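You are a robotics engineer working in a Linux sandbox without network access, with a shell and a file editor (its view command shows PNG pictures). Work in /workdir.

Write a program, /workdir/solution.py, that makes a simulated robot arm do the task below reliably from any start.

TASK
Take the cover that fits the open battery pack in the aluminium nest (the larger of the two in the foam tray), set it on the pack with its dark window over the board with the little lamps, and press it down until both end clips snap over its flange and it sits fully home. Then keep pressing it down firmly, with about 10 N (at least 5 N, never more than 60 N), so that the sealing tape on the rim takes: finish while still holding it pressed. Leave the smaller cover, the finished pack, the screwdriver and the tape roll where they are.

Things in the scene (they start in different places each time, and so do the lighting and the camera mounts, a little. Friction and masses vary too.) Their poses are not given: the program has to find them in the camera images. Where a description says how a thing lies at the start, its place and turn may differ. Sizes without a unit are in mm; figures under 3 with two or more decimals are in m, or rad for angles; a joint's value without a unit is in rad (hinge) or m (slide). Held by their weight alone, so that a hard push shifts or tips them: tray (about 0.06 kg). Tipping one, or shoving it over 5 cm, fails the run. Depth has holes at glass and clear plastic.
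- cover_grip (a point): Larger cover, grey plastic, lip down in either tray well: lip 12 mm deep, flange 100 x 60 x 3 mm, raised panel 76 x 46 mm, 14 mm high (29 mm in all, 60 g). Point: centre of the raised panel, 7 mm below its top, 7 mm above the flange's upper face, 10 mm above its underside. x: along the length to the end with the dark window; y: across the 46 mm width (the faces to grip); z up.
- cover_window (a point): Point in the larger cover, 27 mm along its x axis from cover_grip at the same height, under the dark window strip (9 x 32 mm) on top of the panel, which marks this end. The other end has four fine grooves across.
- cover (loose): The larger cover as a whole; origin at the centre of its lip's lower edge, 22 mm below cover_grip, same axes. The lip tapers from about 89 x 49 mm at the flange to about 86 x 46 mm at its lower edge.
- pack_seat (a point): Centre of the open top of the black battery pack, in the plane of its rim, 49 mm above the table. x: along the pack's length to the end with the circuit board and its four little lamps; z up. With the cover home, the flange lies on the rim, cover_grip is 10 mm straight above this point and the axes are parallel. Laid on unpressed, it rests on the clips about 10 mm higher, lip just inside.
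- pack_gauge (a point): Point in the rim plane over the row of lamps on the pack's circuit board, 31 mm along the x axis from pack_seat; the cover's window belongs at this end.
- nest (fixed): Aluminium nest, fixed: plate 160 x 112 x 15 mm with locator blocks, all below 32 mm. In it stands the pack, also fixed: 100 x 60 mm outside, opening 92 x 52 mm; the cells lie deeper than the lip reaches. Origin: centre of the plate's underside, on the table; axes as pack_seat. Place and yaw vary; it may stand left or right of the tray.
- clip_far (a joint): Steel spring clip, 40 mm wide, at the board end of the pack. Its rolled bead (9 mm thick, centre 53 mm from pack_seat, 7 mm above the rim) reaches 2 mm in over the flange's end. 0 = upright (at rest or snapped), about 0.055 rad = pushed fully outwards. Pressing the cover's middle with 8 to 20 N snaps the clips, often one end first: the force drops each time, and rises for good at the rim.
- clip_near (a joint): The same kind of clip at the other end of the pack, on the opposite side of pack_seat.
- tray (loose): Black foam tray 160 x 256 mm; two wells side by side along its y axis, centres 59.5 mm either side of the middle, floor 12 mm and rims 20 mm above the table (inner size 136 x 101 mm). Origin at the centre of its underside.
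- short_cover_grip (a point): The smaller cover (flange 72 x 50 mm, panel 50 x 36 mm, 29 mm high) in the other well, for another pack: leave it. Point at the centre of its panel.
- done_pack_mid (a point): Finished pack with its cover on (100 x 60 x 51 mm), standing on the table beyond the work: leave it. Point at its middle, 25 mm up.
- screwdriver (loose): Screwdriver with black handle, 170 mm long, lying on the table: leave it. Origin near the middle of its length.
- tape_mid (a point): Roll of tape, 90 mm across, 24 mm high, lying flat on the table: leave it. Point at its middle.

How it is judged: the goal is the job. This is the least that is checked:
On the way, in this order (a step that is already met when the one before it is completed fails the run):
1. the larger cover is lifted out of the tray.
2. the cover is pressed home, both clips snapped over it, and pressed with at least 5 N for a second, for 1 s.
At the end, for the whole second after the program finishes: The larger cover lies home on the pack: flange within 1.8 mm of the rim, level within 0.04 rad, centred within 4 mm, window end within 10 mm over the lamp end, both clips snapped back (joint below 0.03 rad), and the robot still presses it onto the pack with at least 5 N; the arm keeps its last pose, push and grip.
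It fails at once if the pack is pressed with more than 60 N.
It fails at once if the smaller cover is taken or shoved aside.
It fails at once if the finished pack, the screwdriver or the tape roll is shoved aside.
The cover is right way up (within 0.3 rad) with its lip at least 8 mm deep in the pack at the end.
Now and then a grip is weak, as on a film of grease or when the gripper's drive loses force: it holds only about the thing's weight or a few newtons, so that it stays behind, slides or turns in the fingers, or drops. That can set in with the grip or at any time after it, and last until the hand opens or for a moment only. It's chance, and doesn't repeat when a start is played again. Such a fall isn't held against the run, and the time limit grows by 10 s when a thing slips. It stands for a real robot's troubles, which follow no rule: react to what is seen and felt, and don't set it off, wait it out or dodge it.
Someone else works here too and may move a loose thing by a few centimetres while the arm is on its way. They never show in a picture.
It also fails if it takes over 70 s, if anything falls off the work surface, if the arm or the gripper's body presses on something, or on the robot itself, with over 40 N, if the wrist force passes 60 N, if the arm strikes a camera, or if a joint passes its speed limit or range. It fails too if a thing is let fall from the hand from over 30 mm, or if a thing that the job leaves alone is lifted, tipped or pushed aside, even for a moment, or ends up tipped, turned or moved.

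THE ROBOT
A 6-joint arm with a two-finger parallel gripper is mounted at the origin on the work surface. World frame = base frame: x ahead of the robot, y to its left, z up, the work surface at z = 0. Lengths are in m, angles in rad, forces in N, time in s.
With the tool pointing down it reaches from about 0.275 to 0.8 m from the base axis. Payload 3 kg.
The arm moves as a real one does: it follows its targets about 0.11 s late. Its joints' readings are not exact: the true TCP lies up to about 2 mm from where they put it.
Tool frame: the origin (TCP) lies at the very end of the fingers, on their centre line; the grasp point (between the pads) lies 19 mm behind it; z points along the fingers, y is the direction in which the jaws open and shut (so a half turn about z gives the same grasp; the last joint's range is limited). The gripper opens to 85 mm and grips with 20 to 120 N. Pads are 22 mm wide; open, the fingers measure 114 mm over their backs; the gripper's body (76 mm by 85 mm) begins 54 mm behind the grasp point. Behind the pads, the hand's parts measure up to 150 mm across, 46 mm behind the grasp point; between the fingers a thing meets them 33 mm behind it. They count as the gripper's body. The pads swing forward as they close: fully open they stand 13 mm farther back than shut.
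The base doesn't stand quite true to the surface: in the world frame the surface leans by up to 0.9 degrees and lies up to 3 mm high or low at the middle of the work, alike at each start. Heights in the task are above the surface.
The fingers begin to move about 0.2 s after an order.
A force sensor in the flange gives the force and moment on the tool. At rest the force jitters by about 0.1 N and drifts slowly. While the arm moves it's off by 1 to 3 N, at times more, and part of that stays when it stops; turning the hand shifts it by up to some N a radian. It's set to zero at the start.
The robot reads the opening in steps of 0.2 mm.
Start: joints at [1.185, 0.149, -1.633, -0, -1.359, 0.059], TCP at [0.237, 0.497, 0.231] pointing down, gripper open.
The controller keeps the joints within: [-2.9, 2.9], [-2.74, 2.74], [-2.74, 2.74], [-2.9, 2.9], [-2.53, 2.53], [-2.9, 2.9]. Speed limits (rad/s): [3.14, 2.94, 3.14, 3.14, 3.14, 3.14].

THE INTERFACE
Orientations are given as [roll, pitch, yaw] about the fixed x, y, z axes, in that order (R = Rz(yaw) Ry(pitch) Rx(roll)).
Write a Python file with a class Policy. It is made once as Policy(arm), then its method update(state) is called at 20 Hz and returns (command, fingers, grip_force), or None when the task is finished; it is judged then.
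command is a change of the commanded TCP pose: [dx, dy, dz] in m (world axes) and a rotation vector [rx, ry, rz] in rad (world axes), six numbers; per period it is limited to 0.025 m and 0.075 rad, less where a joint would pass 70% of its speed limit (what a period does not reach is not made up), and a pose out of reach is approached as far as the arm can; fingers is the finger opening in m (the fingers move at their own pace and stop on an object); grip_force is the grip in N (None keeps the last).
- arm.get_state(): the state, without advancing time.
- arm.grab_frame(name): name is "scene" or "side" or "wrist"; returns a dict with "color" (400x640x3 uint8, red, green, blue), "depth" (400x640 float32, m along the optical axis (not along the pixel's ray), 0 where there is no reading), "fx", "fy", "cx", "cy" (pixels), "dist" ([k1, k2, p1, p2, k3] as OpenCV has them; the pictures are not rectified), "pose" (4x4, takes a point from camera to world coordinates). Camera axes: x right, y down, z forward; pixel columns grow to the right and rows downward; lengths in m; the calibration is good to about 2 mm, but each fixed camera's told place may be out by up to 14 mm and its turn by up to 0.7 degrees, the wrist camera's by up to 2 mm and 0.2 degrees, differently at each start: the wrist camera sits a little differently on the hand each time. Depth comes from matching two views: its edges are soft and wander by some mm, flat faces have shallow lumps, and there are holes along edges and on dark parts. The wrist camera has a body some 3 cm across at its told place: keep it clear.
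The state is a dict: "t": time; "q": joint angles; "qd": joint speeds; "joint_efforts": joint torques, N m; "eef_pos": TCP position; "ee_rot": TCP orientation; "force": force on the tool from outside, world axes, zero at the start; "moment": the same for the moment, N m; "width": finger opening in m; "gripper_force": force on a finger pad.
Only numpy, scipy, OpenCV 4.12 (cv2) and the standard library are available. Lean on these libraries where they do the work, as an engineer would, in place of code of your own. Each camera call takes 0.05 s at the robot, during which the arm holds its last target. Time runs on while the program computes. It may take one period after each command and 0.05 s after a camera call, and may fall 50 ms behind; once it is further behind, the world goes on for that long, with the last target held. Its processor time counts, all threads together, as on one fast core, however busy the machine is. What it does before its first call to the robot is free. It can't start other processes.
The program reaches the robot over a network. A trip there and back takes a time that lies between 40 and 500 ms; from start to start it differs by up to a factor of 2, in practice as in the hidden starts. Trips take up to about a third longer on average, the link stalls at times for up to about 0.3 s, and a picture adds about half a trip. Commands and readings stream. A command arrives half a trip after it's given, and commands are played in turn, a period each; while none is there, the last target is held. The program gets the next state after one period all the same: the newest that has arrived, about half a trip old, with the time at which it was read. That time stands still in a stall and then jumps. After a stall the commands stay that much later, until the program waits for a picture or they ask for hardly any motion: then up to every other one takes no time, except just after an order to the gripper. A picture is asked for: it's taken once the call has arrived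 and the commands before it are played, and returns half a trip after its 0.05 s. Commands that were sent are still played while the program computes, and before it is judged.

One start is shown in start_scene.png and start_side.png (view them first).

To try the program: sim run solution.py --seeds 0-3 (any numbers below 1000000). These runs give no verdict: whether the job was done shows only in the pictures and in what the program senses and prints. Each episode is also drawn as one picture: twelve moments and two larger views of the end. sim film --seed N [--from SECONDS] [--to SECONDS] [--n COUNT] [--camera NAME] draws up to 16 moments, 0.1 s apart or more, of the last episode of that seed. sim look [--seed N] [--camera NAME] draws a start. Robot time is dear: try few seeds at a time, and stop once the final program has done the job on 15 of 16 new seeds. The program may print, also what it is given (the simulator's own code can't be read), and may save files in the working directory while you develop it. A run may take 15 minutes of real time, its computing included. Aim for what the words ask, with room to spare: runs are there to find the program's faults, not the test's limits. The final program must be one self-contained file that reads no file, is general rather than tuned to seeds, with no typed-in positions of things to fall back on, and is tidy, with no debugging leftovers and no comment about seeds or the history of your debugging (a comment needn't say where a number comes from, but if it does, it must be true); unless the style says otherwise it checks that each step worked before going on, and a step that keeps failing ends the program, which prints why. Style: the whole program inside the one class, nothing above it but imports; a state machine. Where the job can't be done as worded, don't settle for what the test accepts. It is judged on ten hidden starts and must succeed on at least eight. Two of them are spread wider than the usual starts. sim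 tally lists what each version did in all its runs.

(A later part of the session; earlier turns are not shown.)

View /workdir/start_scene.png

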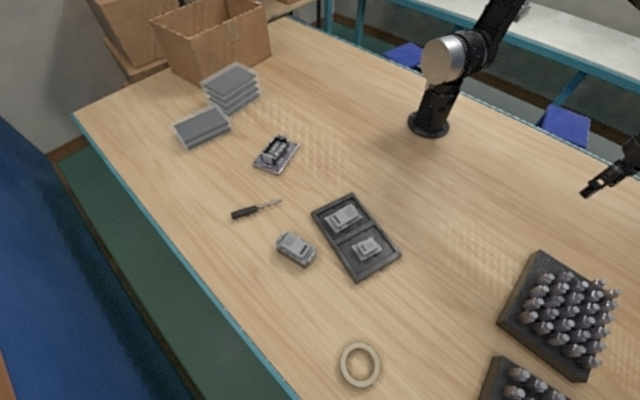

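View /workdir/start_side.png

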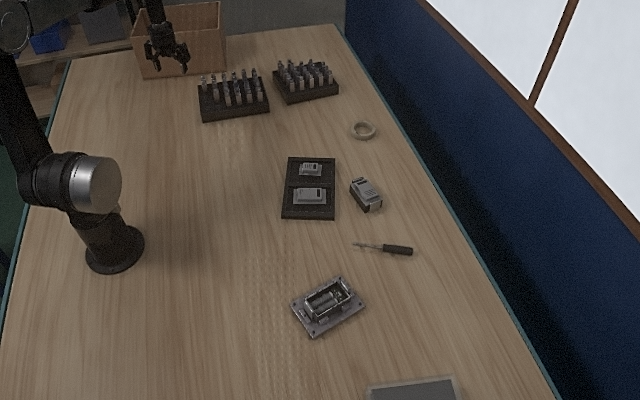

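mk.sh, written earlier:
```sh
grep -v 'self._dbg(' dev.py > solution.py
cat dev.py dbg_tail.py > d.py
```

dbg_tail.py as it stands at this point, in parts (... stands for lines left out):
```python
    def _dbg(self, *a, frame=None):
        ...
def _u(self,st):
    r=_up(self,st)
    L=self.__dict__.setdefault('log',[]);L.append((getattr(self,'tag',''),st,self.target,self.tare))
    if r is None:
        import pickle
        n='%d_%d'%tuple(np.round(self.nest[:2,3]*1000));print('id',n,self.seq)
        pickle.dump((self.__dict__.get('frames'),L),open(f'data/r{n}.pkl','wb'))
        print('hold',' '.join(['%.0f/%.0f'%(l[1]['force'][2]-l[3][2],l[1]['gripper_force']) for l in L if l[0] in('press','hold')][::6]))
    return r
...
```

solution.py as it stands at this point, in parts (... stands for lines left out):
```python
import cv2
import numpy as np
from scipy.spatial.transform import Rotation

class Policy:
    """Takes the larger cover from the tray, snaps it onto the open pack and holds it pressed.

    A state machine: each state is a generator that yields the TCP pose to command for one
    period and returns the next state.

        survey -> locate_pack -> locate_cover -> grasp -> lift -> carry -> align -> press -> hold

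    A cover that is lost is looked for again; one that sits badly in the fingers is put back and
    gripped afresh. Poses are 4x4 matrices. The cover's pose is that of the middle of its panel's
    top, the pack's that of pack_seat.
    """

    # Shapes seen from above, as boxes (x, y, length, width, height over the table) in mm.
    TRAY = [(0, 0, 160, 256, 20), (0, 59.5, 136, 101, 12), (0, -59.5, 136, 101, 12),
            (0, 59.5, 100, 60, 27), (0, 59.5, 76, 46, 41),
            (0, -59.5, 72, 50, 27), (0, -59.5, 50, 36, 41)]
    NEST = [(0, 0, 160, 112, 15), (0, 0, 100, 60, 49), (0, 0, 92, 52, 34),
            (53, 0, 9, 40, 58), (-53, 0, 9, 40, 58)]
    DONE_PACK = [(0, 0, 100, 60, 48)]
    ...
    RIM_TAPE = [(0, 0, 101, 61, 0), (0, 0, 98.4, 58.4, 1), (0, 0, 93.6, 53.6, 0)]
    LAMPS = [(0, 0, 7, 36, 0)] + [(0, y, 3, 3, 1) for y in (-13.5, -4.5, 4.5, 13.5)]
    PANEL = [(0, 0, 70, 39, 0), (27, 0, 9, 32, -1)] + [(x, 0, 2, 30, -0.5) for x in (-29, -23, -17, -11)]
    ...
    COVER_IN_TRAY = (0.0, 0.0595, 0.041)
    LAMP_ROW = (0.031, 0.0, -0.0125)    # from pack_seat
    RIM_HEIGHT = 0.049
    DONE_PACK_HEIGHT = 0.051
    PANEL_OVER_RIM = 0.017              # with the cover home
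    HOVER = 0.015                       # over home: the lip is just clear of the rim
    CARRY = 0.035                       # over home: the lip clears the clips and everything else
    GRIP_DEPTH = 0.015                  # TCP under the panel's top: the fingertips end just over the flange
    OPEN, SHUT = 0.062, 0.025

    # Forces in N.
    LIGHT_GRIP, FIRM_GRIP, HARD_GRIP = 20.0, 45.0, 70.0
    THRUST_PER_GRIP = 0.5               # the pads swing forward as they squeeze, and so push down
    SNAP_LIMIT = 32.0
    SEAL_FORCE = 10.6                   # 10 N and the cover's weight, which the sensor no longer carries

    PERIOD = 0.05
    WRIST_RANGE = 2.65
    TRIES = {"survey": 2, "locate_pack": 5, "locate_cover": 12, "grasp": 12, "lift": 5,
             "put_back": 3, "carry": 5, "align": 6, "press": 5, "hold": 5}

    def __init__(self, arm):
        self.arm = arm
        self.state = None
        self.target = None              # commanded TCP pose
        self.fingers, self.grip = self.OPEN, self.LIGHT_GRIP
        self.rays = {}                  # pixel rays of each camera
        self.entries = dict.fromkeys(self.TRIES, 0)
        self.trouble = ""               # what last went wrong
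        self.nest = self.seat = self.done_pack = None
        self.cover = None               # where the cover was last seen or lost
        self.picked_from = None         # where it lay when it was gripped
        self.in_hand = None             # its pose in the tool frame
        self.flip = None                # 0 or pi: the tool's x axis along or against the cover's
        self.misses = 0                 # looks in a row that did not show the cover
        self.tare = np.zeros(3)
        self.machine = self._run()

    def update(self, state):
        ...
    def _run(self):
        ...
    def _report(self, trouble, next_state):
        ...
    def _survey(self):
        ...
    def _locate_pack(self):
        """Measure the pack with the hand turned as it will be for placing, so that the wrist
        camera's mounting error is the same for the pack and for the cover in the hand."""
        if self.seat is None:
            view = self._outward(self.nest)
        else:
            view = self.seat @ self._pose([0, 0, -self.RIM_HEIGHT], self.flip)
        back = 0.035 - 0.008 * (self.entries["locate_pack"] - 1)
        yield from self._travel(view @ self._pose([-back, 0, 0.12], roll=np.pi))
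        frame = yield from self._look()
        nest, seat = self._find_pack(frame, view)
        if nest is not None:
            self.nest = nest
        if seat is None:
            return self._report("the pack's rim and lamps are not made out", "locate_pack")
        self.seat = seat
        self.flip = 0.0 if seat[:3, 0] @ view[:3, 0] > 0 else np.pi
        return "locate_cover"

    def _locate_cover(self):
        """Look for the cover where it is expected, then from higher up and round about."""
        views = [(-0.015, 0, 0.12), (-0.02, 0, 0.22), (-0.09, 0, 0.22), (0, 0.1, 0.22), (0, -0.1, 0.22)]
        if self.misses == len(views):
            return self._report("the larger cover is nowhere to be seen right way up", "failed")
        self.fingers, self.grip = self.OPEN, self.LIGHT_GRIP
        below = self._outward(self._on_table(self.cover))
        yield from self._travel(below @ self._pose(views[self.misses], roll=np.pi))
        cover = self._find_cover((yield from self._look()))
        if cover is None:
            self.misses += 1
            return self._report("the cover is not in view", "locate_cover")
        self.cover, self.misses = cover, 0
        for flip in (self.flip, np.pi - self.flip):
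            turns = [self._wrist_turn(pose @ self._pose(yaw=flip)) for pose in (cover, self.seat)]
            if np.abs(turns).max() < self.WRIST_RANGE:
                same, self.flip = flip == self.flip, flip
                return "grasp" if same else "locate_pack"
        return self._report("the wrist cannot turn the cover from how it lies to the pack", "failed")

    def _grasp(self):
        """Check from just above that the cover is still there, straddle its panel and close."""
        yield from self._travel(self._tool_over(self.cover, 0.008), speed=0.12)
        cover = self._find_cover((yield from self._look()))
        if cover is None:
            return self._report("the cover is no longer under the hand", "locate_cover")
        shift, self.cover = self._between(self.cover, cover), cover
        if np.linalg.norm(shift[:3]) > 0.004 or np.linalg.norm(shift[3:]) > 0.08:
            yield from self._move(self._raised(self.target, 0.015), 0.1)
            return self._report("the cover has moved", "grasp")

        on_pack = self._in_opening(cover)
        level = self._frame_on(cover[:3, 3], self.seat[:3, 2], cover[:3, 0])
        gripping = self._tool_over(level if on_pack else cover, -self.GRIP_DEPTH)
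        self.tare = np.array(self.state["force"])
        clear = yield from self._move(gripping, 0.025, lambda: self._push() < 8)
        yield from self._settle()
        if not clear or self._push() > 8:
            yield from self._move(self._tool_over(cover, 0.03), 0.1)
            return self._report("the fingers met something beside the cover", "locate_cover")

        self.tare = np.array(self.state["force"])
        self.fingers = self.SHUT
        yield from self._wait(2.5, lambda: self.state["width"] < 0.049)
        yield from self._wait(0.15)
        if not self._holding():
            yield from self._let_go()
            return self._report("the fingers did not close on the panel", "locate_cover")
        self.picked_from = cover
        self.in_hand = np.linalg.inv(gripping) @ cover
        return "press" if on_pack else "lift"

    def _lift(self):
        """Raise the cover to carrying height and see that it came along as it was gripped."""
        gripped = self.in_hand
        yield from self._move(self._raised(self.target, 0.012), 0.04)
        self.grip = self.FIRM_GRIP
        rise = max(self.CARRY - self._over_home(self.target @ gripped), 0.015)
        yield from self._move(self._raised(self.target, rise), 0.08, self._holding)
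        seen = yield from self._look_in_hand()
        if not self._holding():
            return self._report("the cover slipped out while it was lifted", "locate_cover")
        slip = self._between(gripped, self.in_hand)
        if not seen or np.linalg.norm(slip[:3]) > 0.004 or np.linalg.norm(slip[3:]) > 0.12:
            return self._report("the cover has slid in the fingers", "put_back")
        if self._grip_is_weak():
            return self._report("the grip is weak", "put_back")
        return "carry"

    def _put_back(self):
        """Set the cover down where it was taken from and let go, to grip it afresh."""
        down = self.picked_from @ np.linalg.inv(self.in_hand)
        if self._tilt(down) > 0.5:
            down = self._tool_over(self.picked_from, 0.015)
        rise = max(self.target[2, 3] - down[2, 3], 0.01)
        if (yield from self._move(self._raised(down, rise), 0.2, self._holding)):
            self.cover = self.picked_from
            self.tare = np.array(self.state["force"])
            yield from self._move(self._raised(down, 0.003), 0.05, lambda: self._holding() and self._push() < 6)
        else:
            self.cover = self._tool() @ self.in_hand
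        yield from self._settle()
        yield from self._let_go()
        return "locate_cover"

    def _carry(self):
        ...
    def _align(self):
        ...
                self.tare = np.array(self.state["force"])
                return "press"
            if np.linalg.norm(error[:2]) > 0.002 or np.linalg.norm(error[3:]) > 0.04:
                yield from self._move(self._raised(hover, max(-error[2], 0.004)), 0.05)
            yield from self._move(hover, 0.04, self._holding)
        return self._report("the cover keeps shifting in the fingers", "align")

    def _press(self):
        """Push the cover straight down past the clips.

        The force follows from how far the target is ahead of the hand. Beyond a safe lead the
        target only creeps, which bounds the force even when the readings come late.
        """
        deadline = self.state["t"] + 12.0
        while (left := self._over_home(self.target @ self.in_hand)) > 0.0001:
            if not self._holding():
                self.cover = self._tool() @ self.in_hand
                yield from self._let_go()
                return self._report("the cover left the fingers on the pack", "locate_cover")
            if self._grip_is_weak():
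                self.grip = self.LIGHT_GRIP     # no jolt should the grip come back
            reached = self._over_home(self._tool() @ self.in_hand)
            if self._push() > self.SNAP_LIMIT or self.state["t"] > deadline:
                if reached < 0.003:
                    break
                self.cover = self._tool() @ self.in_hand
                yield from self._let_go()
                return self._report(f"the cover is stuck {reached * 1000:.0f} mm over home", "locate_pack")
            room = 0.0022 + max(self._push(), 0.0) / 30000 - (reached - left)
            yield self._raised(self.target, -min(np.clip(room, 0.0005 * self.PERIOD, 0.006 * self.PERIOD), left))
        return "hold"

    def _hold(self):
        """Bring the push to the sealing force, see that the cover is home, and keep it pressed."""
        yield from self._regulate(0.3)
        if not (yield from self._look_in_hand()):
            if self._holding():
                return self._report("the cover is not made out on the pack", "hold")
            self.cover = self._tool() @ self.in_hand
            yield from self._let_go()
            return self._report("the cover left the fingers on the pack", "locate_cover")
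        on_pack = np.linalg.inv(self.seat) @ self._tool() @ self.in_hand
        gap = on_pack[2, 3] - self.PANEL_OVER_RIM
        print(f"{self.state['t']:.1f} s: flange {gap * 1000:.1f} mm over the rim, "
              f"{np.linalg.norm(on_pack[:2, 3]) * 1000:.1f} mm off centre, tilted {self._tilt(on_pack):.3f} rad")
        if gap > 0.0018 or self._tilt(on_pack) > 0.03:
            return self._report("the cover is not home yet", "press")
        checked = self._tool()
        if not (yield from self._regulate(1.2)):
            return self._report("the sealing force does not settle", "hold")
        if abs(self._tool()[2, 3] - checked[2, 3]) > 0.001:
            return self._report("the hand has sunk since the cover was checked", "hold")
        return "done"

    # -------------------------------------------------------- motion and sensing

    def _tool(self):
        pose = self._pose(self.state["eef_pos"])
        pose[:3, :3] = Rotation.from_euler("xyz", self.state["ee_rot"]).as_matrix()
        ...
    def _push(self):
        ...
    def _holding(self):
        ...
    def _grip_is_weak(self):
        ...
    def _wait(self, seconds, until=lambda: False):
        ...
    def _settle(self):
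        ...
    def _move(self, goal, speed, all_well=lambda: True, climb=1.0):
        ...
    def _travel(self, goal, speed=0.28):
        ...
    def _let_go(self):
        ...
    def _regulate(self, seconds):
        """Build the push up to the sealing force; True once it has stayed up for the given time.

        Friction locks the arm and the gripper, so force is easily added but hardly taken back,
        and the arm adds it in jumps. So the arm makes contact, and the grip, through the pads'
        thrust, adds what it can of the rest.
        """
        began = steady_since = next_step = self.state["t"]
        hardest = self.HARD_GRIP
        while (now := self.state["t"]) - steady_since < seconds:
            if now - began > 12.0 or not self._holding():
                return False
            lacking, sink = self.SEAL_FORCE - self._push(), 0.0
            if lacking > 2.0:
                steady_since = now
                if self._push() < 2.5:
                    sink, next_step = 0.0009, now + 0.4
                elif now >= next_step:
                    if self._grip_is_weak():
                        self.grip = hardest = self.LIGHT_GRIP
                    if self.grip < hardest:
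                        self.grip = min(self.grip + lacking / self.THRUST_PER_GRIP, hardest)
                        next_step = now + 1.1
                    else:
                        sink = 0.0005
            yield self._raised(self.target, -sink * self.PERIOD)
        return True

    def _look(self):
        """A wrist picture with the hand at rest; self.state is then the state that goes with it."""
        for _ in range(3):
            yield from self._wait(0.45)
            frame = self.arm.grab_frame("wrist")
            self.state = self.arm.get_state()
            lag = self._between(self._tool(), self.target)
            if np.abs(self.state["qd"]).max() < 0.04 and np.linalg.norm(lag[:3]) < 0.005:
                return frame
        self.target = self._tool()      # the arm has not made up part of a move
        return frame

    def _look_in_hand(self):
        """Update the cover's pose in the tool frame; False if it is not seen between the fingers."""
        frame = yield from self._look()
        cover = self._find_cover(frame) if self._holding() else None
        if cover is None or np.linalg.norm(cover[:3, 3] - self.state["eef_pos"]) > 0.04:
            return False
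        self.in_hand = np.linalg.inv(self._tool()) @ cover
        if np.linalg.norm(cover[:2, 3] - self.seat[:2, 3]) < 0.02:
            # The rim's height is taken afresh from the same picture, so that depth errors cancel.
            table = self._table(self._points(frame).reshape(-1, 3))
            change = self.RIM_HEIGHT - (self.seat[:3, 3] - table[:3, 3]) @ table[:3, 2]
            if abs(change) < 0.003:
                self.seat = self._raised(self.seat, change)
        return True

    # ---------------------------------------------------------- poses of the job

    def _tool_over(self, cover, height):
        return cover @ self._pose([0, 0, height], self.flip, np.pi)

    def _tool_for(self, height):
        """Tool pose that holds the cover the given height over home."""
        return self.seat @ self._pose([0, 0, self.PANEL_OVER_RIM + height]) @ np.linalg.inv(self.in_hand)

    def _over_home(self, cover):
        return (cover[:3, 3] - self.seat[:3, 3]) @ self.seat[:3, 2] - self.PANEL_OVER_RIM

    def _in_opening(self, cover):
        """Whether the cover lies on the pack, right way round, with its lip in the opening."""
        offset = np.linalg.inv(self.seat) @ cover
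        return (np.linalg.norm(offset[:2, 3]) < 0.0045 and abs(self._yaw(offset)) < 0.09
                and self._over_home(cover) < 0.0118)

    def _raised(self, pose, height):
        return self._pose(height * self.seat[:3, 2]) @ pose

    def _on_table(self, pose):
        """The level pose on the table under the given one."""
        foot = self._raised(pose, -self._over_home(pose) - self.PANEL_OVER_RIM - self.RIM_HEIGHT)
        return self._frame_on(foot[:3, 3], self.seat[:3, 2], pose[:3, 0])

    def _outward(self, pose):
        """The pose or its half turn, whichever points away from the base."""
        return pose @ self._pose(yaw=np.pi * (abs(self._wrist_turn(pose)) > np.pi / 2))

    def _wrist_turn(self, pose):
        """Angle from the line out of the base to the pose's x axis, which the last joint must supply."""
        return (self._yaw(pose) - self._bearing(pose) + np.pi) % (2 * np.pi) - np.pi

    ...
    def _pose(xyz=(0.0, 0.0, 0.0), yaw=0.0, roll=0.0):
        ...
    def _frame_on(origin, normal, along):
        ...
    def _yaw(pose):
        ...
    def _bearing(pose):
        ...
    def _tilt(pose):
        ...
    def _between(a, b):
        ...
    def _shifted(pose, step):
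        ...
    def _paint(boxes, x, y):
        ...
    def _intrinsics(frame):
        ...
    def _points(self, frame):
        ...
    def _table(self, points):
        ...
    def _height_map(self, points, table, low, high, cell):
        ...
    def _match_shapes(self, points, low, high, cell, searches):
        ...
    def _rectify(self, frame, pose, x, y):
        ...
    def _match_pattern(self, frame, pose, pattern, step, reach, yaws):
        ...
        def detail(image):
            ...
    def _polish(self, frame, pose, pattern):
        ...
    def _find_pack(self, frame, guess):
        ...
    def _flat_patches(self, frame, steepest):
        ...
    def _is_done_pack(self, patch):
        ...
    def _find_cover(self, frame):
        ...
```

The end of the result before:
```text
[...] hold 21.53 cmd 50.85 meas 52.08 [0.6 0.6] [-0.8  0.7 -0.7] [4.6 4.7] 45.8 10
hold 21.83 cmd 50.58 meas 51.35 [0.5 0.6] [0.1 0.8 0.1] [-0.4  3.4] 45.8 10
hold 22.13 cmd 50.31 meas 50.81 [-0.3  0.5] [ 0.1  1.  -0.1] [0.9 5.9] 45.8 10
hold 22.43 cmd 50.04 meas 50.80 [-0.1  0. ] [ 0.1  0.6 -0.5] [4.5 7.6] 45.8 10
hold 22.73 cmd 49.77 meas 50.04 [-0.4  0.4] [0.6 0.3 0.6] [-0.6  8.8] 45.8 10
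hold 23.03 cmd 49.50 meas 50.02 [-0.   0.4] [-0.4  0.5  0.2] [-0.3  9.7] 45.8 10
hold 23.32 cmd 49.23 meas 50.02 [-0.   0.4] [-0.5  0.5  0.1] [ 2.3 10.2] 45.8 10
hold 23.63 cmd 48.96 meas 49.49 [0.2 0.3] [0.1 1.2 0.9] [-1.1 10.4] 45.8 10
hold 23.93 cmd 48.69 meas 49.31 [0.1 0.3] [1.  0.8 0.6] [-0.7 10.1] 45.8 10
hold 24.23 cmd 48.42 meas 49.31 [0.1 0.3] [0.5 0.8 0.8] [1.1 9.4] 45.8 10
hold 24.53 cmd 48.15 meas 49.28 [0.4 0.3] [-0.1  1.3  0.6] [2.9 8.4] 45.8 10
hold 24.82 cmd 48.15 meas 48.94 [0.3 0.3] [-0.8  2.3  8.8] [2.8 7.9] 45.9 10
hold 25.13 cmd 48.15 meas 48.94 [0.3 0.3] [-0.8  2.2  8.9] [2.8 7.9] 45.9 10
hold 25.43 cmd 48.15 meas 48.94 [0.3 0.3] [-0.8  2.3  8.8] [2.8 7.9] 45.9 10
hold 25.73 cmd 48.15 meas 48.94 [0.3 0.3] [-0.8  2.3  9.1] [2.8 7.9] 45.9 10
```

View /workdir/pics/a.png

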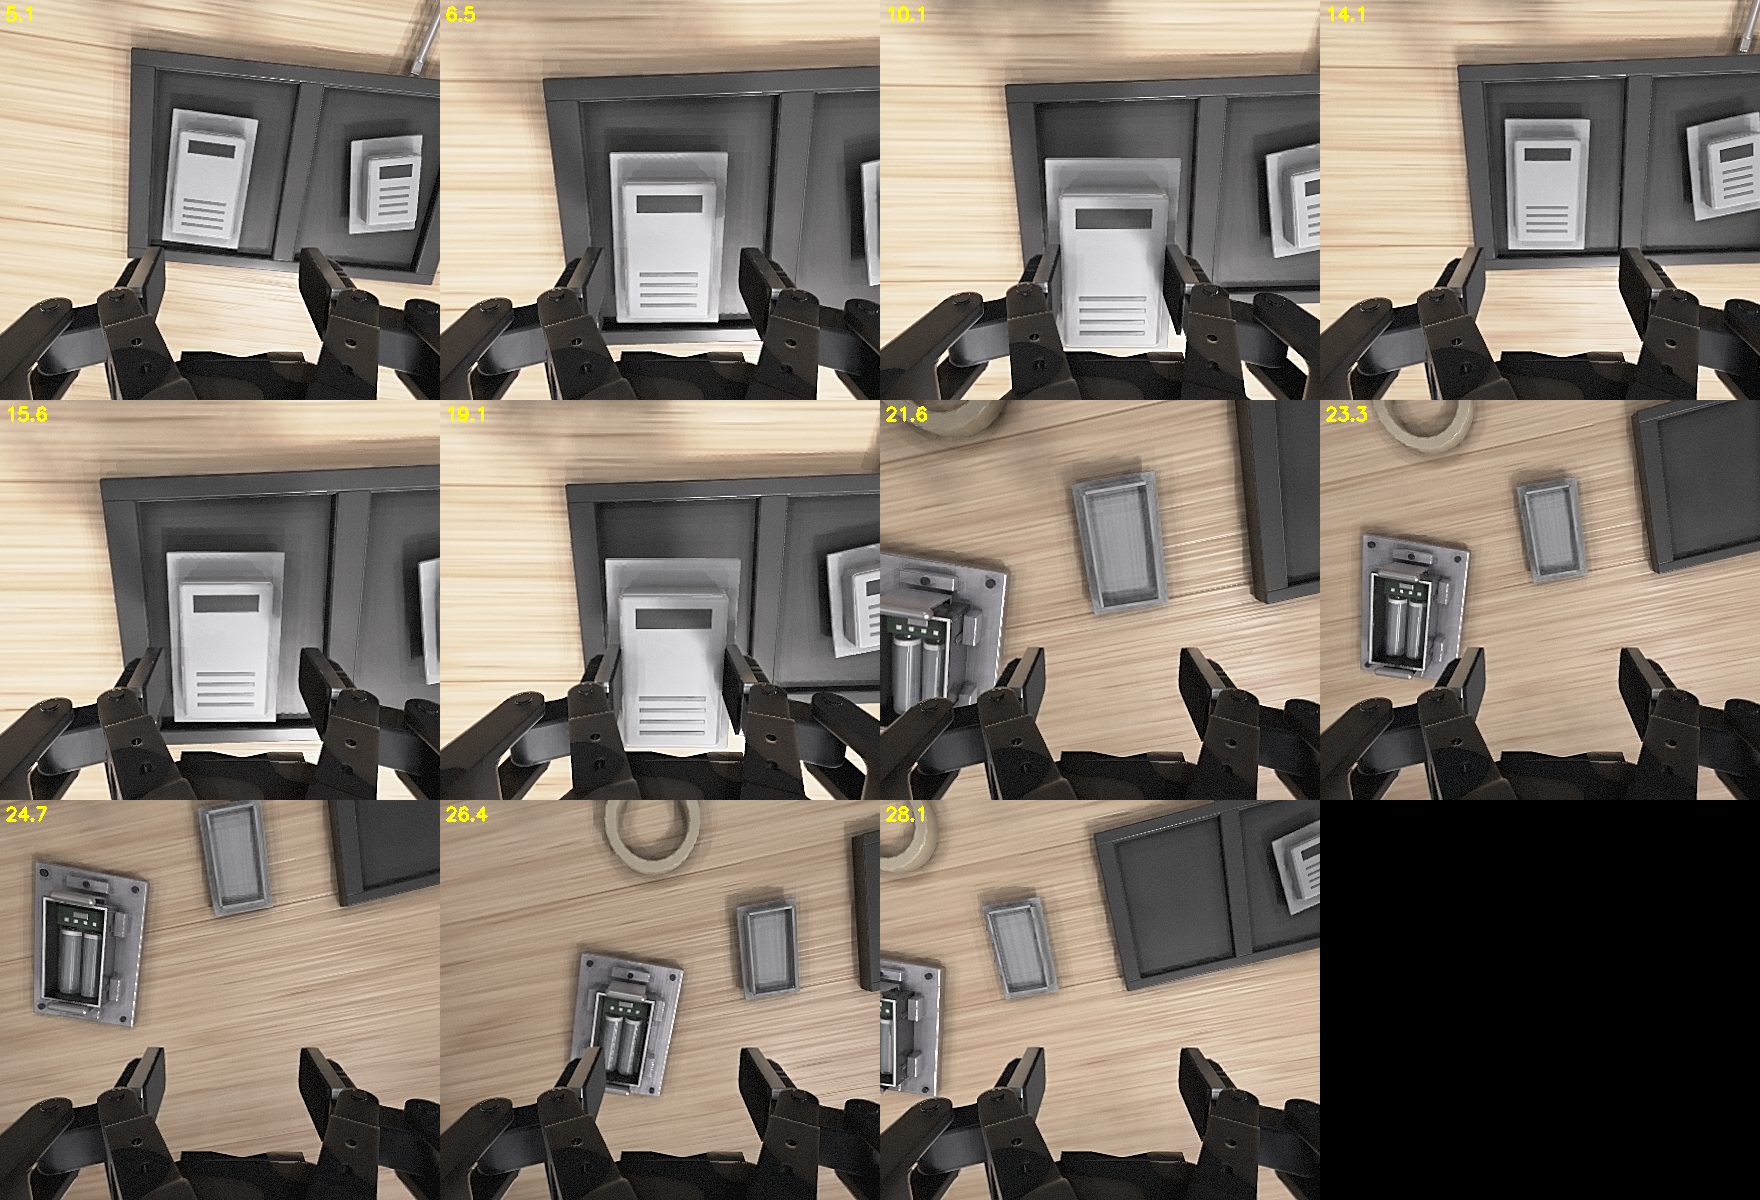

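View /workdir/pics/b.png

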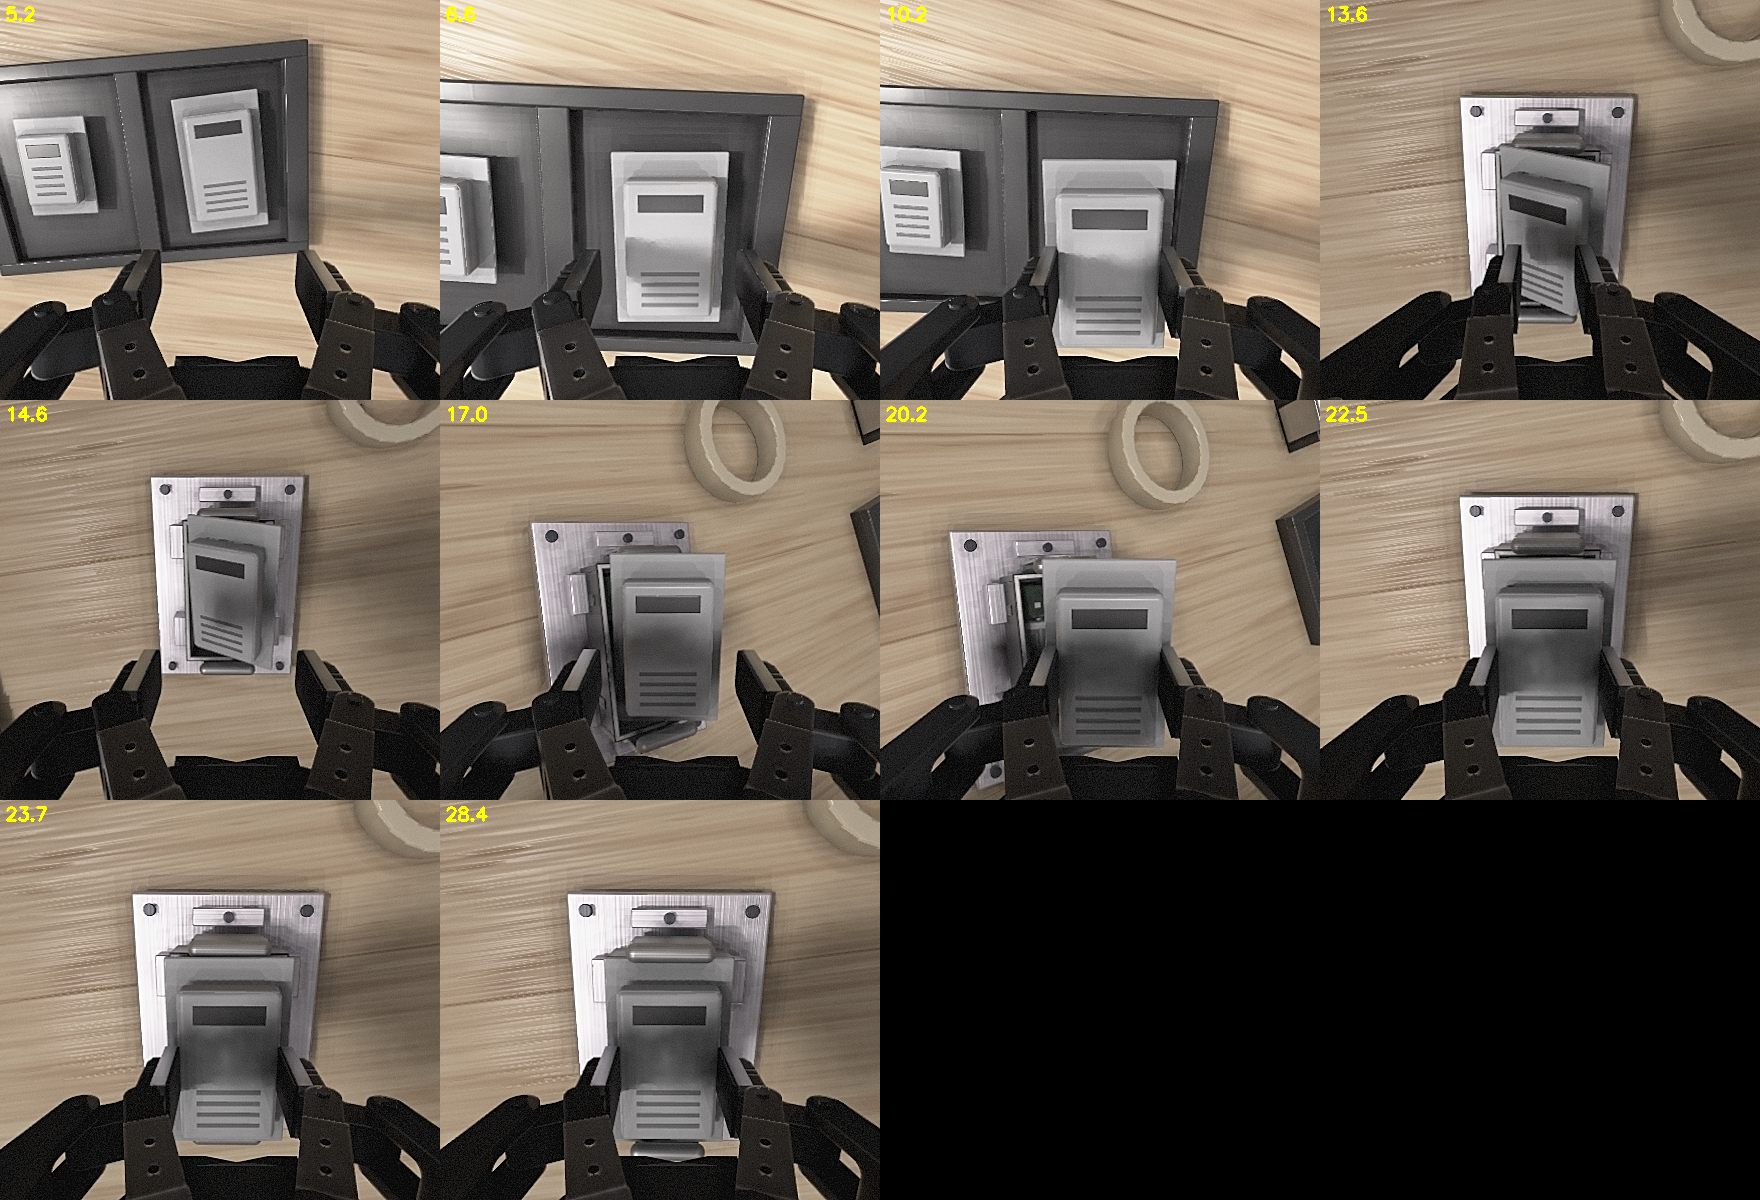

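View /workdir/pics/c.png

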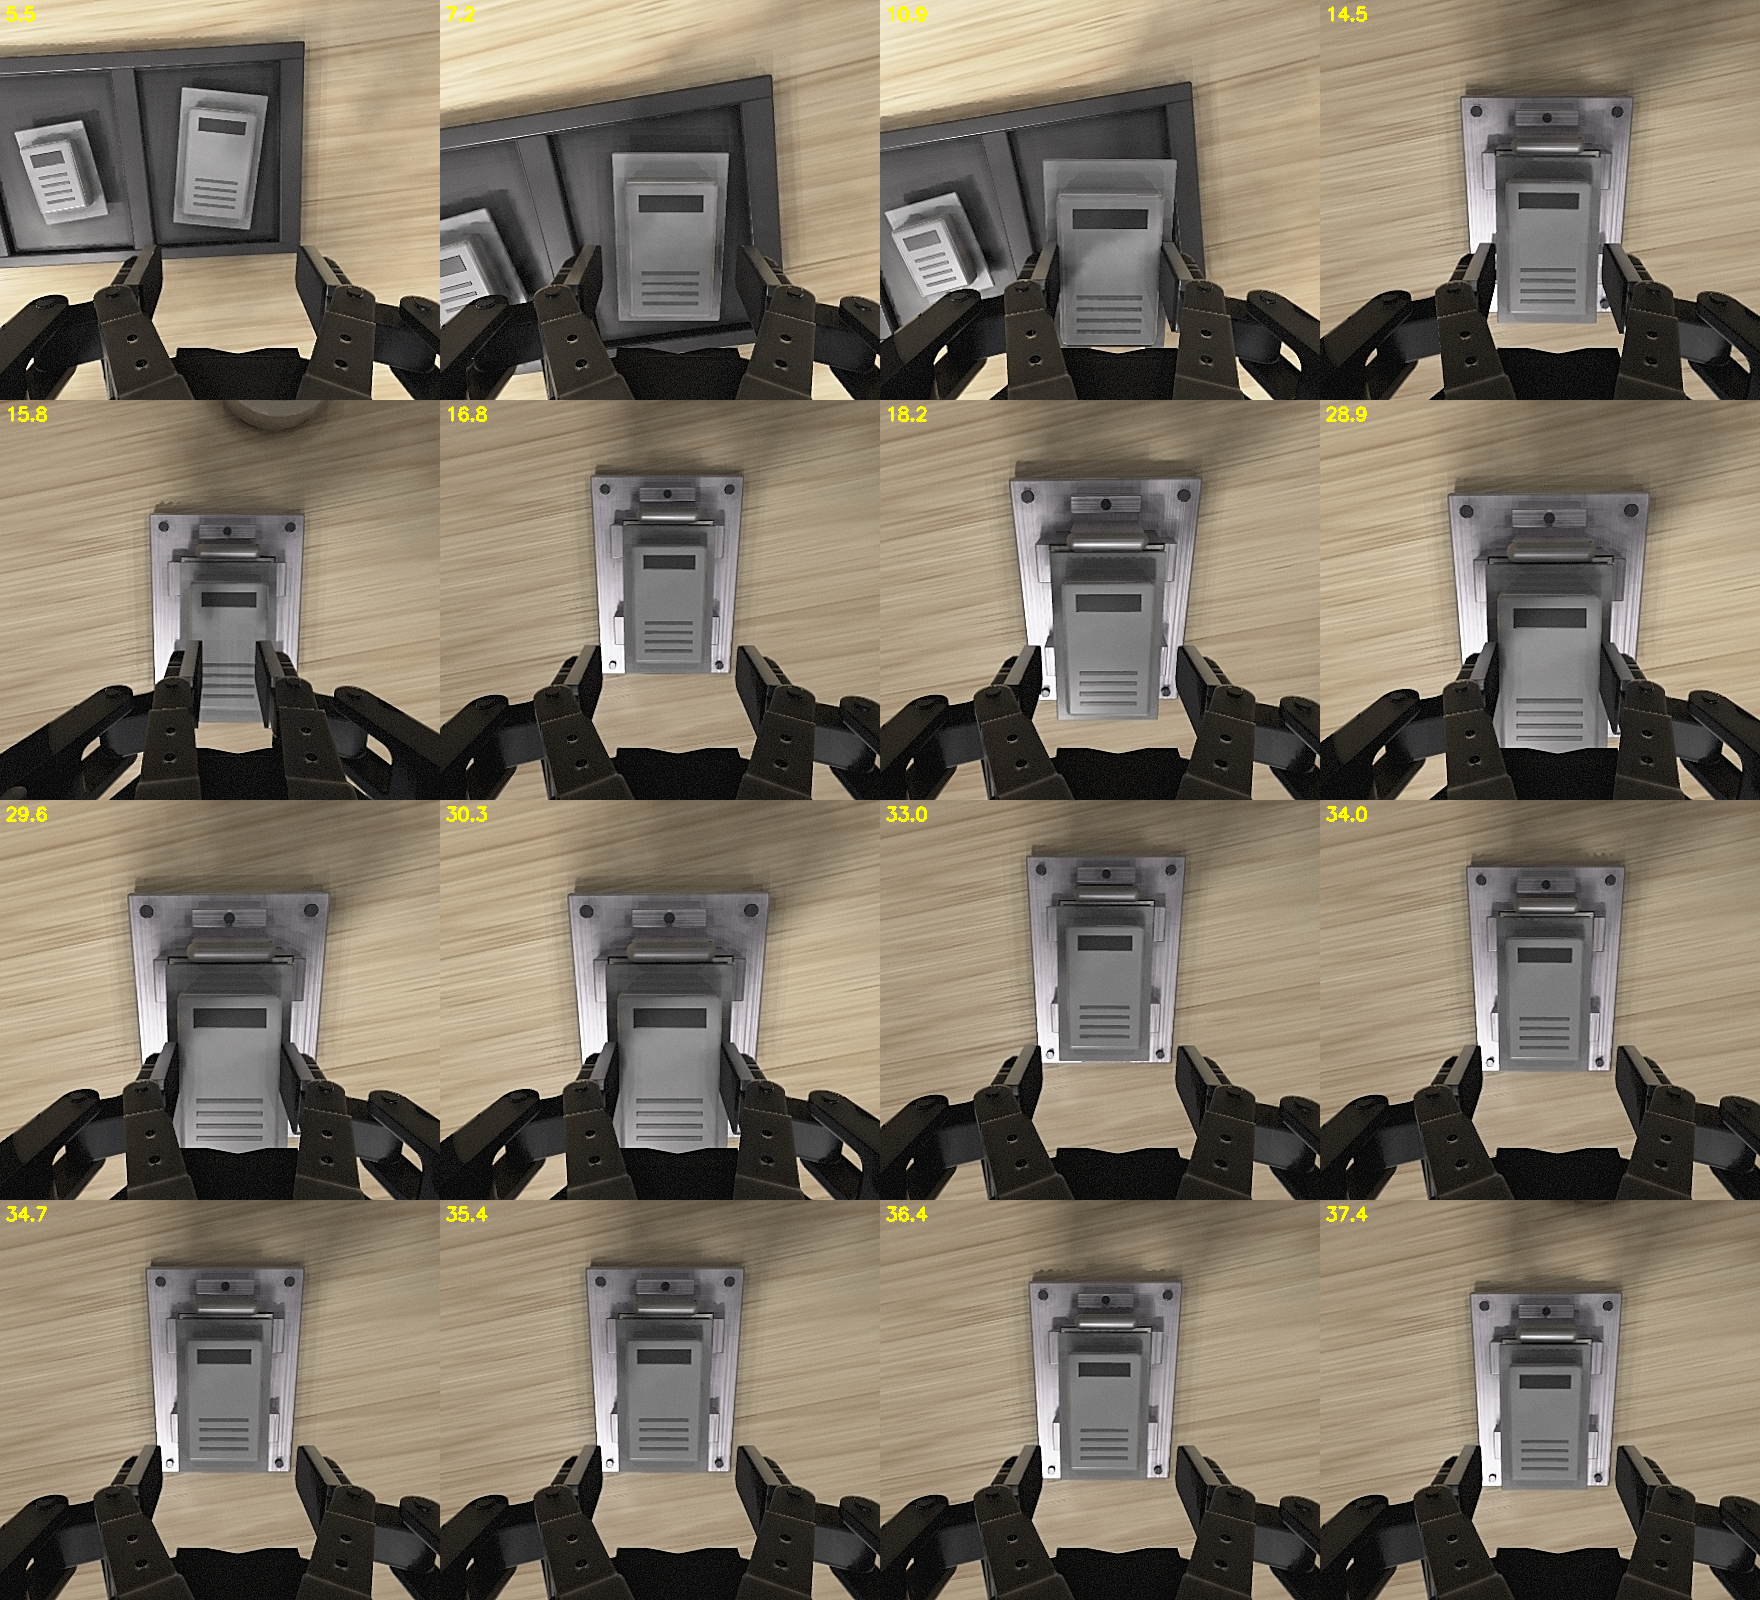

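```bash
cd /workdir; python3 - <<'E'
s=open('dev.py').read()
def rep(a,b):
    global s
    assert s.count(a)==1,a
    s=s.replace(a,b)
def block(a,b,new):
    global s
    i=s.index(a);j=s.index(b,i);s=s[:i]+new+s[j:]
block("        survey -> locate_pack","    \"\"\"\n\n    # Shapes",'''        survey -> locate_pack -> locate_cover -> grasp -> lift -> carry -> align
               -> press -> check -> hold

    A cover that is lost is looked for again; one that sits badly in the fingers is put back and
    gripped afresh; one that jams on the pack is lifted and set on again. Poses are 4x4 matrices.
    The cover's pose is that of the middle of its panel's top, the pack's that of pack_seat.
''')
rep("GRIP_DEPTH = 0.015 ","GRIP_DEPTH = 0.016 ")
rep("    OPEN, SHUT = 0.062, 0.025\n","    OPEN, LOOSE, SHUT = 0.062, 0.049, 0.025\n")
rep("WRIST_RANGE = 2.65","WRIST_RANGE = 2.72")
rep('''"press": 5, "hold": 5}''','''"press": 5, "check": 8, "hold": 4}''')
rep('''        self.flip = None                # 0 or pi: the tool's x axis along or against the cover's
''','''        self.flip = None                # 0 or pi: the tool's x axis along or against the cover's
        self.pack_flip = None           # the same for the view in which the pack was measured
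        self.bite = None                # where to grip: (shift along the panel, depth under its top)
''')
rep("        self.flip = 0.0 if seat","        self.pack_flip = 0.0 if seat")
block("        cover = self._find_cover((yield from self._look()))\n        if cover is None:\n            self.misses","    def _lift(",'''        frame = yield from self._look()
        cover = self._find_cover(frame)
        if cover is None:
            self.misses += 1
            return self._report("the cover is not in view", "locate_cover")
        self.cover, self.misses = cover, 0
        self.bite = self._find_bite(frame, cover)
        self._dbg("bite", self.bite)
        if self.bite is None:
            return self._report("there is no room for the fingers beside the cover", "locate_cover")
        for self.flip in (self.pack_flip, np.pi - self.pack_flip):
            turns = [self._wrist_turn(pose @ self._pose(yaw=self.flip)) for pose in (cover, self.seat)]
            if np.abs(turns).max() < self.WRIST_RANGE:
                return "grasp" if self.flip == self.pack_flip else "locate_pack"
        self.flip = np.pi * (abs(self._wrist_turn(cover)) > np.pi / 2)
        return "grasp"

    def _grasp(self):
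        """Check from just above that the cover is still there, straddle its panel and close."""
        along, depth = self.bite
        yield from self._travel(self._tool_over(self.cover, along, 0.008), speed=0.12)
        cover = self._find_cover((yield from self._look()))
        if cover is None:
            return self._report("the cover is no longer under the hand", "locate_cover")
        shift, self.cover = self._between(self.cover, cover), cover
        if np.linalg.norm(shift[:3]) > 0.004 or np.linalg.norm(shift[3:]) > 0.08:
            return self._report("the cover has moved", "locate_cover")

        gripping = self._tool_over(cover, along, -depth)
        self.tare = np.array(self.state["force"])
        clear = yield from self._move(gripping, 0.025, lambda: self._push() < 8)
        yield from self._settle()
        if not clear or self._push() > 8:
            yield from self._let_go()
            return self._report("the fingers met something beside the cover", "locate_cover")

        self.tare = np.array(self.state["force"])
        self.fingers = self.SHUT
        yield from self._wait(2.5, lambda: self.state["width"] < self.LOOSE)
        yield from self._wait(0.15)
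        if not self._holding():
            yield from self._let_go()
            return self._report("the fingers did not close on the panel", "locate_cover")
        self.picked_from = cover
        self.in_hand = np.linalg.inv(gripping) @ cover
        return "check" if self._is_home(cover) else "lift"

''')
rep('''        rise = max(self.CARRY - self._over_home(self.target @ gripped), 0.015)''','''        rise = max(self.CARRY - self._over_home(self.target @ gripped), 0.015)''')
rep('''            return self._report("the grip is weak", "put_back")
''','''            return self._report("the grip is weak", "put_back")
        if abs(self._wrist_turn(self._tool_for(0.0))) > self.WRIST_RANGE + 0.03:
            turn = np.copysign(0.6, self._wrist_turn(self.target)) - self._wrist_turn(self.target)
            self.picked_from = self.picked_from @ self._pose(yaw=turn)
            return self._report("the wrist must turn the cover round in two goes", "put_back")
''')
rep("self._tool_over(self.picked_from, 0.015)","self._tool_over(self.picked_from, 0.0, 0.015)")
block("    def _press(self):","    # ----",'''    def _press(self):
        """Push the cover straight down past the clips.

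        The force follows from how far the target is ahead of the hand. Beyond a safe lead the
        target only creeps, which bounds the force even when the readings come late.
        """
        deadline = self.state["t"] + 10.0
        while self._holding() and self._push() < self.SNAP_LIMIT and self.state["t"] < deadline:
            aimed, reached = (self._over_home(tool @ self.in_hand) for tool in (self.target, self._tool()))
            if aimed < 0.0 and reached < 0.0015:
                break
            room = 0.0022 + max(self._push(), 0.0) / 30000 - (reached - aimed)
            step = np.clip(min(room, aimed), 0.0006 * self.PERIOD, 0.006 * self.PERIOD)
            yield self._raised(self.target, -step)
        return "check"

    def _check(self):
        """See whether the cover, pressed on, lies home; it can only do so with both clips snapped."""
        yield from self._regulate(0.3)
        seen = yield from self._look_in_hand(touching=True)
        self.cover = self._tool() @ self.in_hand
        if not seen:
            yield from self._let_go()
            return self._report("the cover is not seen between the fingers on the pack", "locate_cover")
        on_pack = np.linalg.inv(self.seat) @ self.cover
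        print(f"{self.state['t']:.1f} s: flange {self._over_home(self.cover) * 1000:.1f} mm over the rim, "
              f"{np.linalg.norm(on_pack[:2, 3]) * 1000:.1f} mm off centre, tilted {self._tilt(on_pack):.3f} rad")
        if self._is_home(self.cover):
            return "hold"
        if self._push() > self.SNAP_LIMIT - 3:
            return self._report("the cover is jammed", "lift")
        return self._report("the cover is not home yet", "press")

    def _hold(self):
        """Keep the cover pressed with the sealing force."""
        checked = self._tool()
        if self._push() > 1.7 * self.SEAL_FORCE and self.fingers == self.SHUT:
            # Too much is left from snapping the clips: ease the fingers and press with their tips.
            self.fingers = self.LOOSE
            yield from self._wait(1.5)
        if not (yield from self._regulate(1.2)):
            return self._report("the sealing force does not settle", "check")
        if abs(self._tool()[2, 3] - checked[2, 3]) > 0.001:
            return self._report("the hand has sunk since the cover was checked", "check")
        return "done"

''')
rep('''                    if self._grip_is_weak():
                        self.grip = hardest = self.LIGHT_GRIP
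                    if self.grip < hardest:
                        self.grip = min(self.grip + lacking / self.THRUST_PER_GRIP, hardest)
''','''                    if self.grip < self.HARD_GRIP and not self._grip_is_weak():
                        self.grip = min(self.grip + lacking / self.THRUST_PER_GRIP, self.HARD_GRIP)
''')
rep("        hardest = self.HARD_GRIP\n","")
block("    def _look(self","        self.in_hand = np.linalg.inv(self._tool()) @ cover",'''    def _look(self, touching=False):
        """A wrist picture with the hand at rest; self.state is then the state that goes with it."""
        for _ in range(3):
            yield from self._wait(0.45)
            frame = self.arm.grab_frame("wrist")
            self.state = self.arm.get_state()
            lag = 0.0 if touching else np.linalg.norm(self._between(self._tool(), self.target)[:3])
            self._dbg("look", np.abs(self.state["qd"]).max().round(3), round(lag, 4), frame=frame)
            if np.abs(self.state["qd"]).max() < 0.04 and lag < 0.005:
                return frame
        if lag >= 0.005:
            self.target = self._tool()      # part of a move was cut off and is not made up
        return frame

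    def _look_in_hand(self, touching=False):
        """Update the cover's pose in the tool frame; False if it is not seen between the fingers."""
        frame = yield from self._look(touching)
        cover = self._find_cover(frame) if self._holding() else None
        if cover is None:
            return False
        in_hand = np.linalg.inv(self._tool()) @ cover
        if np.linalg.norm(in_hand[:3, 3]) > 0.04 or in_hand[2, 3] > 0.002:
            return False
''')
rep("        self.in_hand = np.linalg.inv(self._tool()) @ cover","        self.in_hand = in_hand")
rep('''cover, height):
        return cover @ self._pose([0, 0, height]''','''cover, along, height):
        return cover @ self._pose([along, 0, height]''')
block("    def _in_opening","    def _raised",'''    def _is_home(self, cover):
        on_pack = np.linalg.inv(self.seat) @ cover
        return (abs(self._over_home(cover)) < 0.0018 and self._tilt(on_pack) < 0.03
                and np.linalg.norm(on_pack[:2, 3]) < 0.004 and abs(self._yaw(on_pack)) < 0.1)

''')
s+='''
    def _find_bite(self, frame, cover):
        """Shift along the panel and depth under its top at which the open fingers are clear, or None."""
        x, y, z = ((self._points(frame).reshape(-1, 3) - cover[:3, 3]) @ cover[:3, :3]).T
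        beside = (abs(y) > 0.033) & (abs(y) < 0.047) & (z < 0.03)
        bites = []
        for along in (0.0, 0.012, -0.012):
            tops = np.sort(z[beside & (abs(x - along) < 0.013)])[-10:]
            room = 0.0025 - tops[0] if len(tops) else np.inf
            bites.append((along, min(room, self.GRIP_DEPTH)))
        along, depth = max(bites, key=lambda bite: bite[1] - 0.3 * abs(bite[0]))
        return (along, depth) if depth > 0.007 else None
'''
open('dev.py','w').write(s)
t=open('dbg_tail.py').read().replace("in('press','hold')","in('press','check','hold')");open('dbg_tail.py','w').write(t)
E
sh mk.sh
cat > rev.py <<'E'

_fc=Policy._find_cover
def _r(self,f):
    c=_fc(self,f); return None if c is None else c@self._pose(yaw=np.pi)
Policy._find_cover=_r
E
cat d.py rev.py > drev.py
f(){ grep -v -e relevel -e printed -e survey\ \\[ -e '^1 run'; }
for m in over:33 early:35 mid:36 late:37; do (cat d.py; echo "MODES=['${m%:*}']"; cat inj.py) > di_${m%:*}.py; sim run di_${m%:*}.py --seeds ${m#*:} | f ; done; sim run drev.py --seeds 0-1 | f
```

```text
seed 33: ran (34.62 s, 2.05 s of it while the program computed)
  peaks (forces smoothed over 0.04 s; joint_speed as a share of its limit): {'wrist_N': 15.31, 'joint_speed': 0.3}
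      2.87 seat [0.5902 0.2231 0.0527] -0.202
      5.85 bite (0.0, 0.016)
      11.12 slip [ 0.0001 -0.0007  0.0011 -0.0009 -0.0039  0.0061] 52.36099898815155
    INJECT over 13.875
    15.2 s: the cover has turned too far in the fingers
      17.59 bite (0.0, 0.016)
      22.57 slip [ 0.0004 -0.0007  0.0013  0.0008 -0.0003  0.0064] 52.344451546669006
      24.06 cover 0.55 0.73
      25.39 cover 0.55 0.72
      31.82 cover 0.55 0.68
    31.8 s: flange -0.4 mm over the rim, 0.2 mm off centre, tilted 0.001 rad
    33.2 s: the cover is home and pressed with 15.2 N
    id 590_224 ['survey 0.0', 'locate_pack 0.0', 'locate_cover 2.9', 'grasp 5.8', 'lift 9.5', 'carry 11.1', 'align 13.9', 'put_back 15.2', 'locate_cover 16.5', 'grasp 17.6', 'lift 21.3', 'carry 22.6', 'align 23.4', 'press 25.4', 'check 28.8', 'hold 31.8']
    hold -0/52 -0/52 -0/52 1/52 1/52 6/53 8/53 9/53 6/53 3/53 1/53 -5/52 -4/52 -4/52 -3/52 0/52 2/53 2/53 15/54 15/54 15/54 15/54 15/54 15/54 15/54
seed 33 drawn, picture: /workdir/pics/film_33_33.png
seed 35: ran (34.39 s, 1.94 s of it while the program computed)
  peaks (forces smoothed over 0.04 s; joint_speed as a share of its limit): {'wrist_N': 9.97, 'joint_speed': 0.28}
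      2.53 seat [0.5387 0.2284 0.0504] 0.358
      5.19 bite (0.0, 0.016)
      10.45 slip [-0.0001 -0.0003  0.0009 -0.0023 -0.0036  0.0035] 52.749706506729126
    INJECT early 10.9917
    11.8 s: the cover was dropped on the way
      13.18 bite (0.0, np.float64(0.01463230110579157))
      15.27 cover 0.55 0.0
      15.27 cover 0.35 0.0
      18.84 cover 0.55 0.0
      18.84 cover 0.35 0.0
      18.84 slip [-0.0003 -0.0001  0.001  -0.0012 -0.0017 -0.0019] 52.467482686042786
    31.4 s: flange -0.1 mm over the rim, 0.4 mm off centre, tilted 0.001 rad
    33.0 s: the cover is home and pressed with 10.3 N
    id 538_229 ['survey 0.0', 'locate_pack 0.0', 'locate_cover 2.5', 'grasp 5.2', 'lift 8.8', 'carry 10.4', 'locate_cover 11.8', 'grasp 13.2', 'lift 17.4', 'carry 18.8', 'align 21.4', 'press 23.5', 'check 26.9', 'hold 31.4']
    hold 0/53 0/53 1/53 1/53 2/53 6/53 9/53 11/54 5/53 3/53 -2/52 -3/52 -1/52 -0/52 0/52 5/53 7/53 7/53 6/53 7/53 7/53 8/61 9/61 9/61 9/61 9/61 10/65 10/65 10/65 10/65
seed 35 drawn, picture: /workdir/pics/film_34_35.png
seed 36: ran (48.72 s, 2.88 s of it while the program computed)
  peaks (forces smoothed over 0.04 s; joint_speed as a share of its limit): {'wrist_N': 10.77, 'joint_speed': 0.39}
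      4.03 seat [ 0.4829 -0.2698  0.0473] -0.081
      6.05 bite (0.0, 0.016)
      11.18 slip [-0.     -0.      0.0007  0.0008 -0.0014 -0.0008] 6.536031290888786
    11.2 s: the grip is weak
      15.30 bite (0.0, 0.016)
      20.46 slip [-0.0001  0.0001  0.0009 -0.0011 -0.0034 -0.0012] 52.798452973365784
    INJECT mid 21.3417
    22.9 s: the cover was dropped over the pack
      23.95 bite (0.0, 0.016)
    29.7 s: the cover slipped out while it was lifted
      30.91 bite (0.0, 0.016)
      37.08 slip [-0.0001  0.0001  0.0008  0.0005 -0.002  -0.002 ] 52.80332028865814
    46.1 s: flange 0.2 mm over the rim, 0.3 mm off centre, tilted 0.001 rad
    47.3 s: the cover is home and pressed with 9.9 N
    id 482_-269 ['survey 0.0', 'locate_pack 0.0', 'locate_cover 4.0', 'grasp 6.0', 'lift 9.6', 'put_back 11.2', 'locate_cover 14.0', 'grasp 15.3', 'lift 18.9', 'carry 20.5', 'align 22.1', 'locate_cover 22.9', 'grasp 23.9', 'lift 28.3', 'locate_cover 29.7', 'grasp 30.9', 'lift 35.4', 'carry 37.1', 'align 37.7', 'press 39.7', 'check 42.7', 'hold 46.1']
    hold -1/53 -1/53 -1/53 0/53 3/53 8/54 5/54 2/53 -1/53 -4/52 -2/53 -1/53 2/53 7/54 7/54 6/54 7/54 7/54 10/62 10/62 10/62 10/62 10/62 10/62
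seed 36 drawn, picture: /workdir/pics/film_35_36.png
seed 37: ran (33.16 s, 1.45 s of it while the program computed)
  peaks (forces smoothed over 0.04 s; joint_speed as a share of its limit): {'wrist_N': 9.73, 'joint_speed': 0.3}
      2.42 seat [0.5312 0.2451 0.0513] 0.161
      5.15 bite (0.0, 0.016)
      10.38 slip [ 0.0001 -0.001   0.0011 -0.0004 -0.0025 -0.0002] 52.708797454833984
    INJECT late 12.7
    13.9 s: the cover was dropped over the pack
      15.08 bite (0.0, 0.016)
      19.73 slip [ 0.0002 -0.0011  0.0011 -0.0031 -0.0024  0.0085] 52.699225544929504
    30.0 s: flange -0.3 mm over the rim, 0.6 mm off centre, tilted 0.001 rad
    31.7 s: the cover is home and pressed with 10.7 N
    id 531_244 ['survey 0.0', 'locate_pack 0.0', 'locate_cover 2.4', 'grasp 5.2', 'lift 8.7', 'carry 10.4', 'align 13.2', 'locate_cover 13.9', 'grasp 15.1', 'lift 18.4', 'carry 19.7', 'align 20.2', 'press 22.3', 'check 25.6', 'hold 30.0']
    hold -0/53 0/53 -0/53 -1/53 -0/53 3/53 8/54 10/54 4/53 2/53 -1/53 -3/52 -2/52 -1/52 0/53 0/53 3/53 7/53 6/53 7/53 7/53 7/53 9/61 9/61 9/61 9/61 9/61 10/65 11/65 11/65
seed 37 drawn, picture: /workdir/pics/film_36_37.png
seed 0: ran (39.71 s, 1.79 s of it while the program computed)
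  peaks (forces smoothed over 0.04 s; joint_speed as a share of its limit): {'wrist_N': 9.55, 'joint_speed': 0.39}
      3.01 seat [0.572  0.0986 0.0505] 0.176
      4.81 bite (0.0, 0.016)
      10.82 slip [-0.0001  0.0002  0.0008  0.0004 -0.0028 -0.0014] 52.50139117240906
    10.8 s: the wrist must turn the cover round in two goes
      15.16 bite (0.0, 0.016)
      23.76 slip [ 0.0004  0.0001  0.0008  0.0006 -0.002  -0.0015] 52.5056254863739
    37.0 s: flange 0.2 mm over the rim, 0.6 mm off centre, tilted 0.002 rad
    38.2 s: the cover is home and pressed with 8.9 N
    id 571_99 ['survey 0.0', 'locate_pack 0.0', 'locate_cover 3.0', 'grasp 4.8', 'lift 9.1', 'put_back 10.8', 'locate_cover 13.8', 'grasp 15.2', 'lift 22.1', 'carry 23.8', 'align 27.7', 'press 29.8', 'check 33.5', 'hold 37.0']
    hold -0/53 0/53 0/53 1/53 1/53 1/53 8/53 10/53 11/54 4/53 3/53 -2/52 -2/52 -0/52 2/53 6/53 8/53 8/53 8/53 8/53 8/53 9/56 9/56 9/56 9/56 9/56 9/56
seed 1: stopped at 70.00 s: out of time (70.0 s, 2.96 s of it while the program computed)
  peaks (forces smoothed over 0.04 s; joint_speed as a share of its limit): {'wrist_N': 6.74, 'joint_speed': 0.39}
      2.84 seat [0.5358 0.1227 0.0538] 0.358
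      4.47 bite (0.0, 0.016)
      9.68 slip [-0.0004 -0.0019  0.0012  0.0011 -0.0024 -0.0052] 51.95824205875397
    9.7 s: the wrist must turn the cover round in two goes
      13.74 bite (0.0, 0.016)
    18.6 s: the cover has moved
      23.33 bite (0.0, 0.016)
    28.1 s: the cover has moved
      32.92 bite (0.0, 0.016)
    37.8 s: the cover has moved
      42.58 bite (0.0, 0.016)
    47.4 s: the cover has moved
      52.23 bite (0.0, 0.016)
    57.1 s: the cover has moved
      61.91 bite (0.0, 0.016)
    66.7 s: the cover has moved
seed 0 drawn, picture: /workdir/pics/film_38_0.png
seed 1 drawn, picture: /workdir/pics/film_38_1.png
2 run
```

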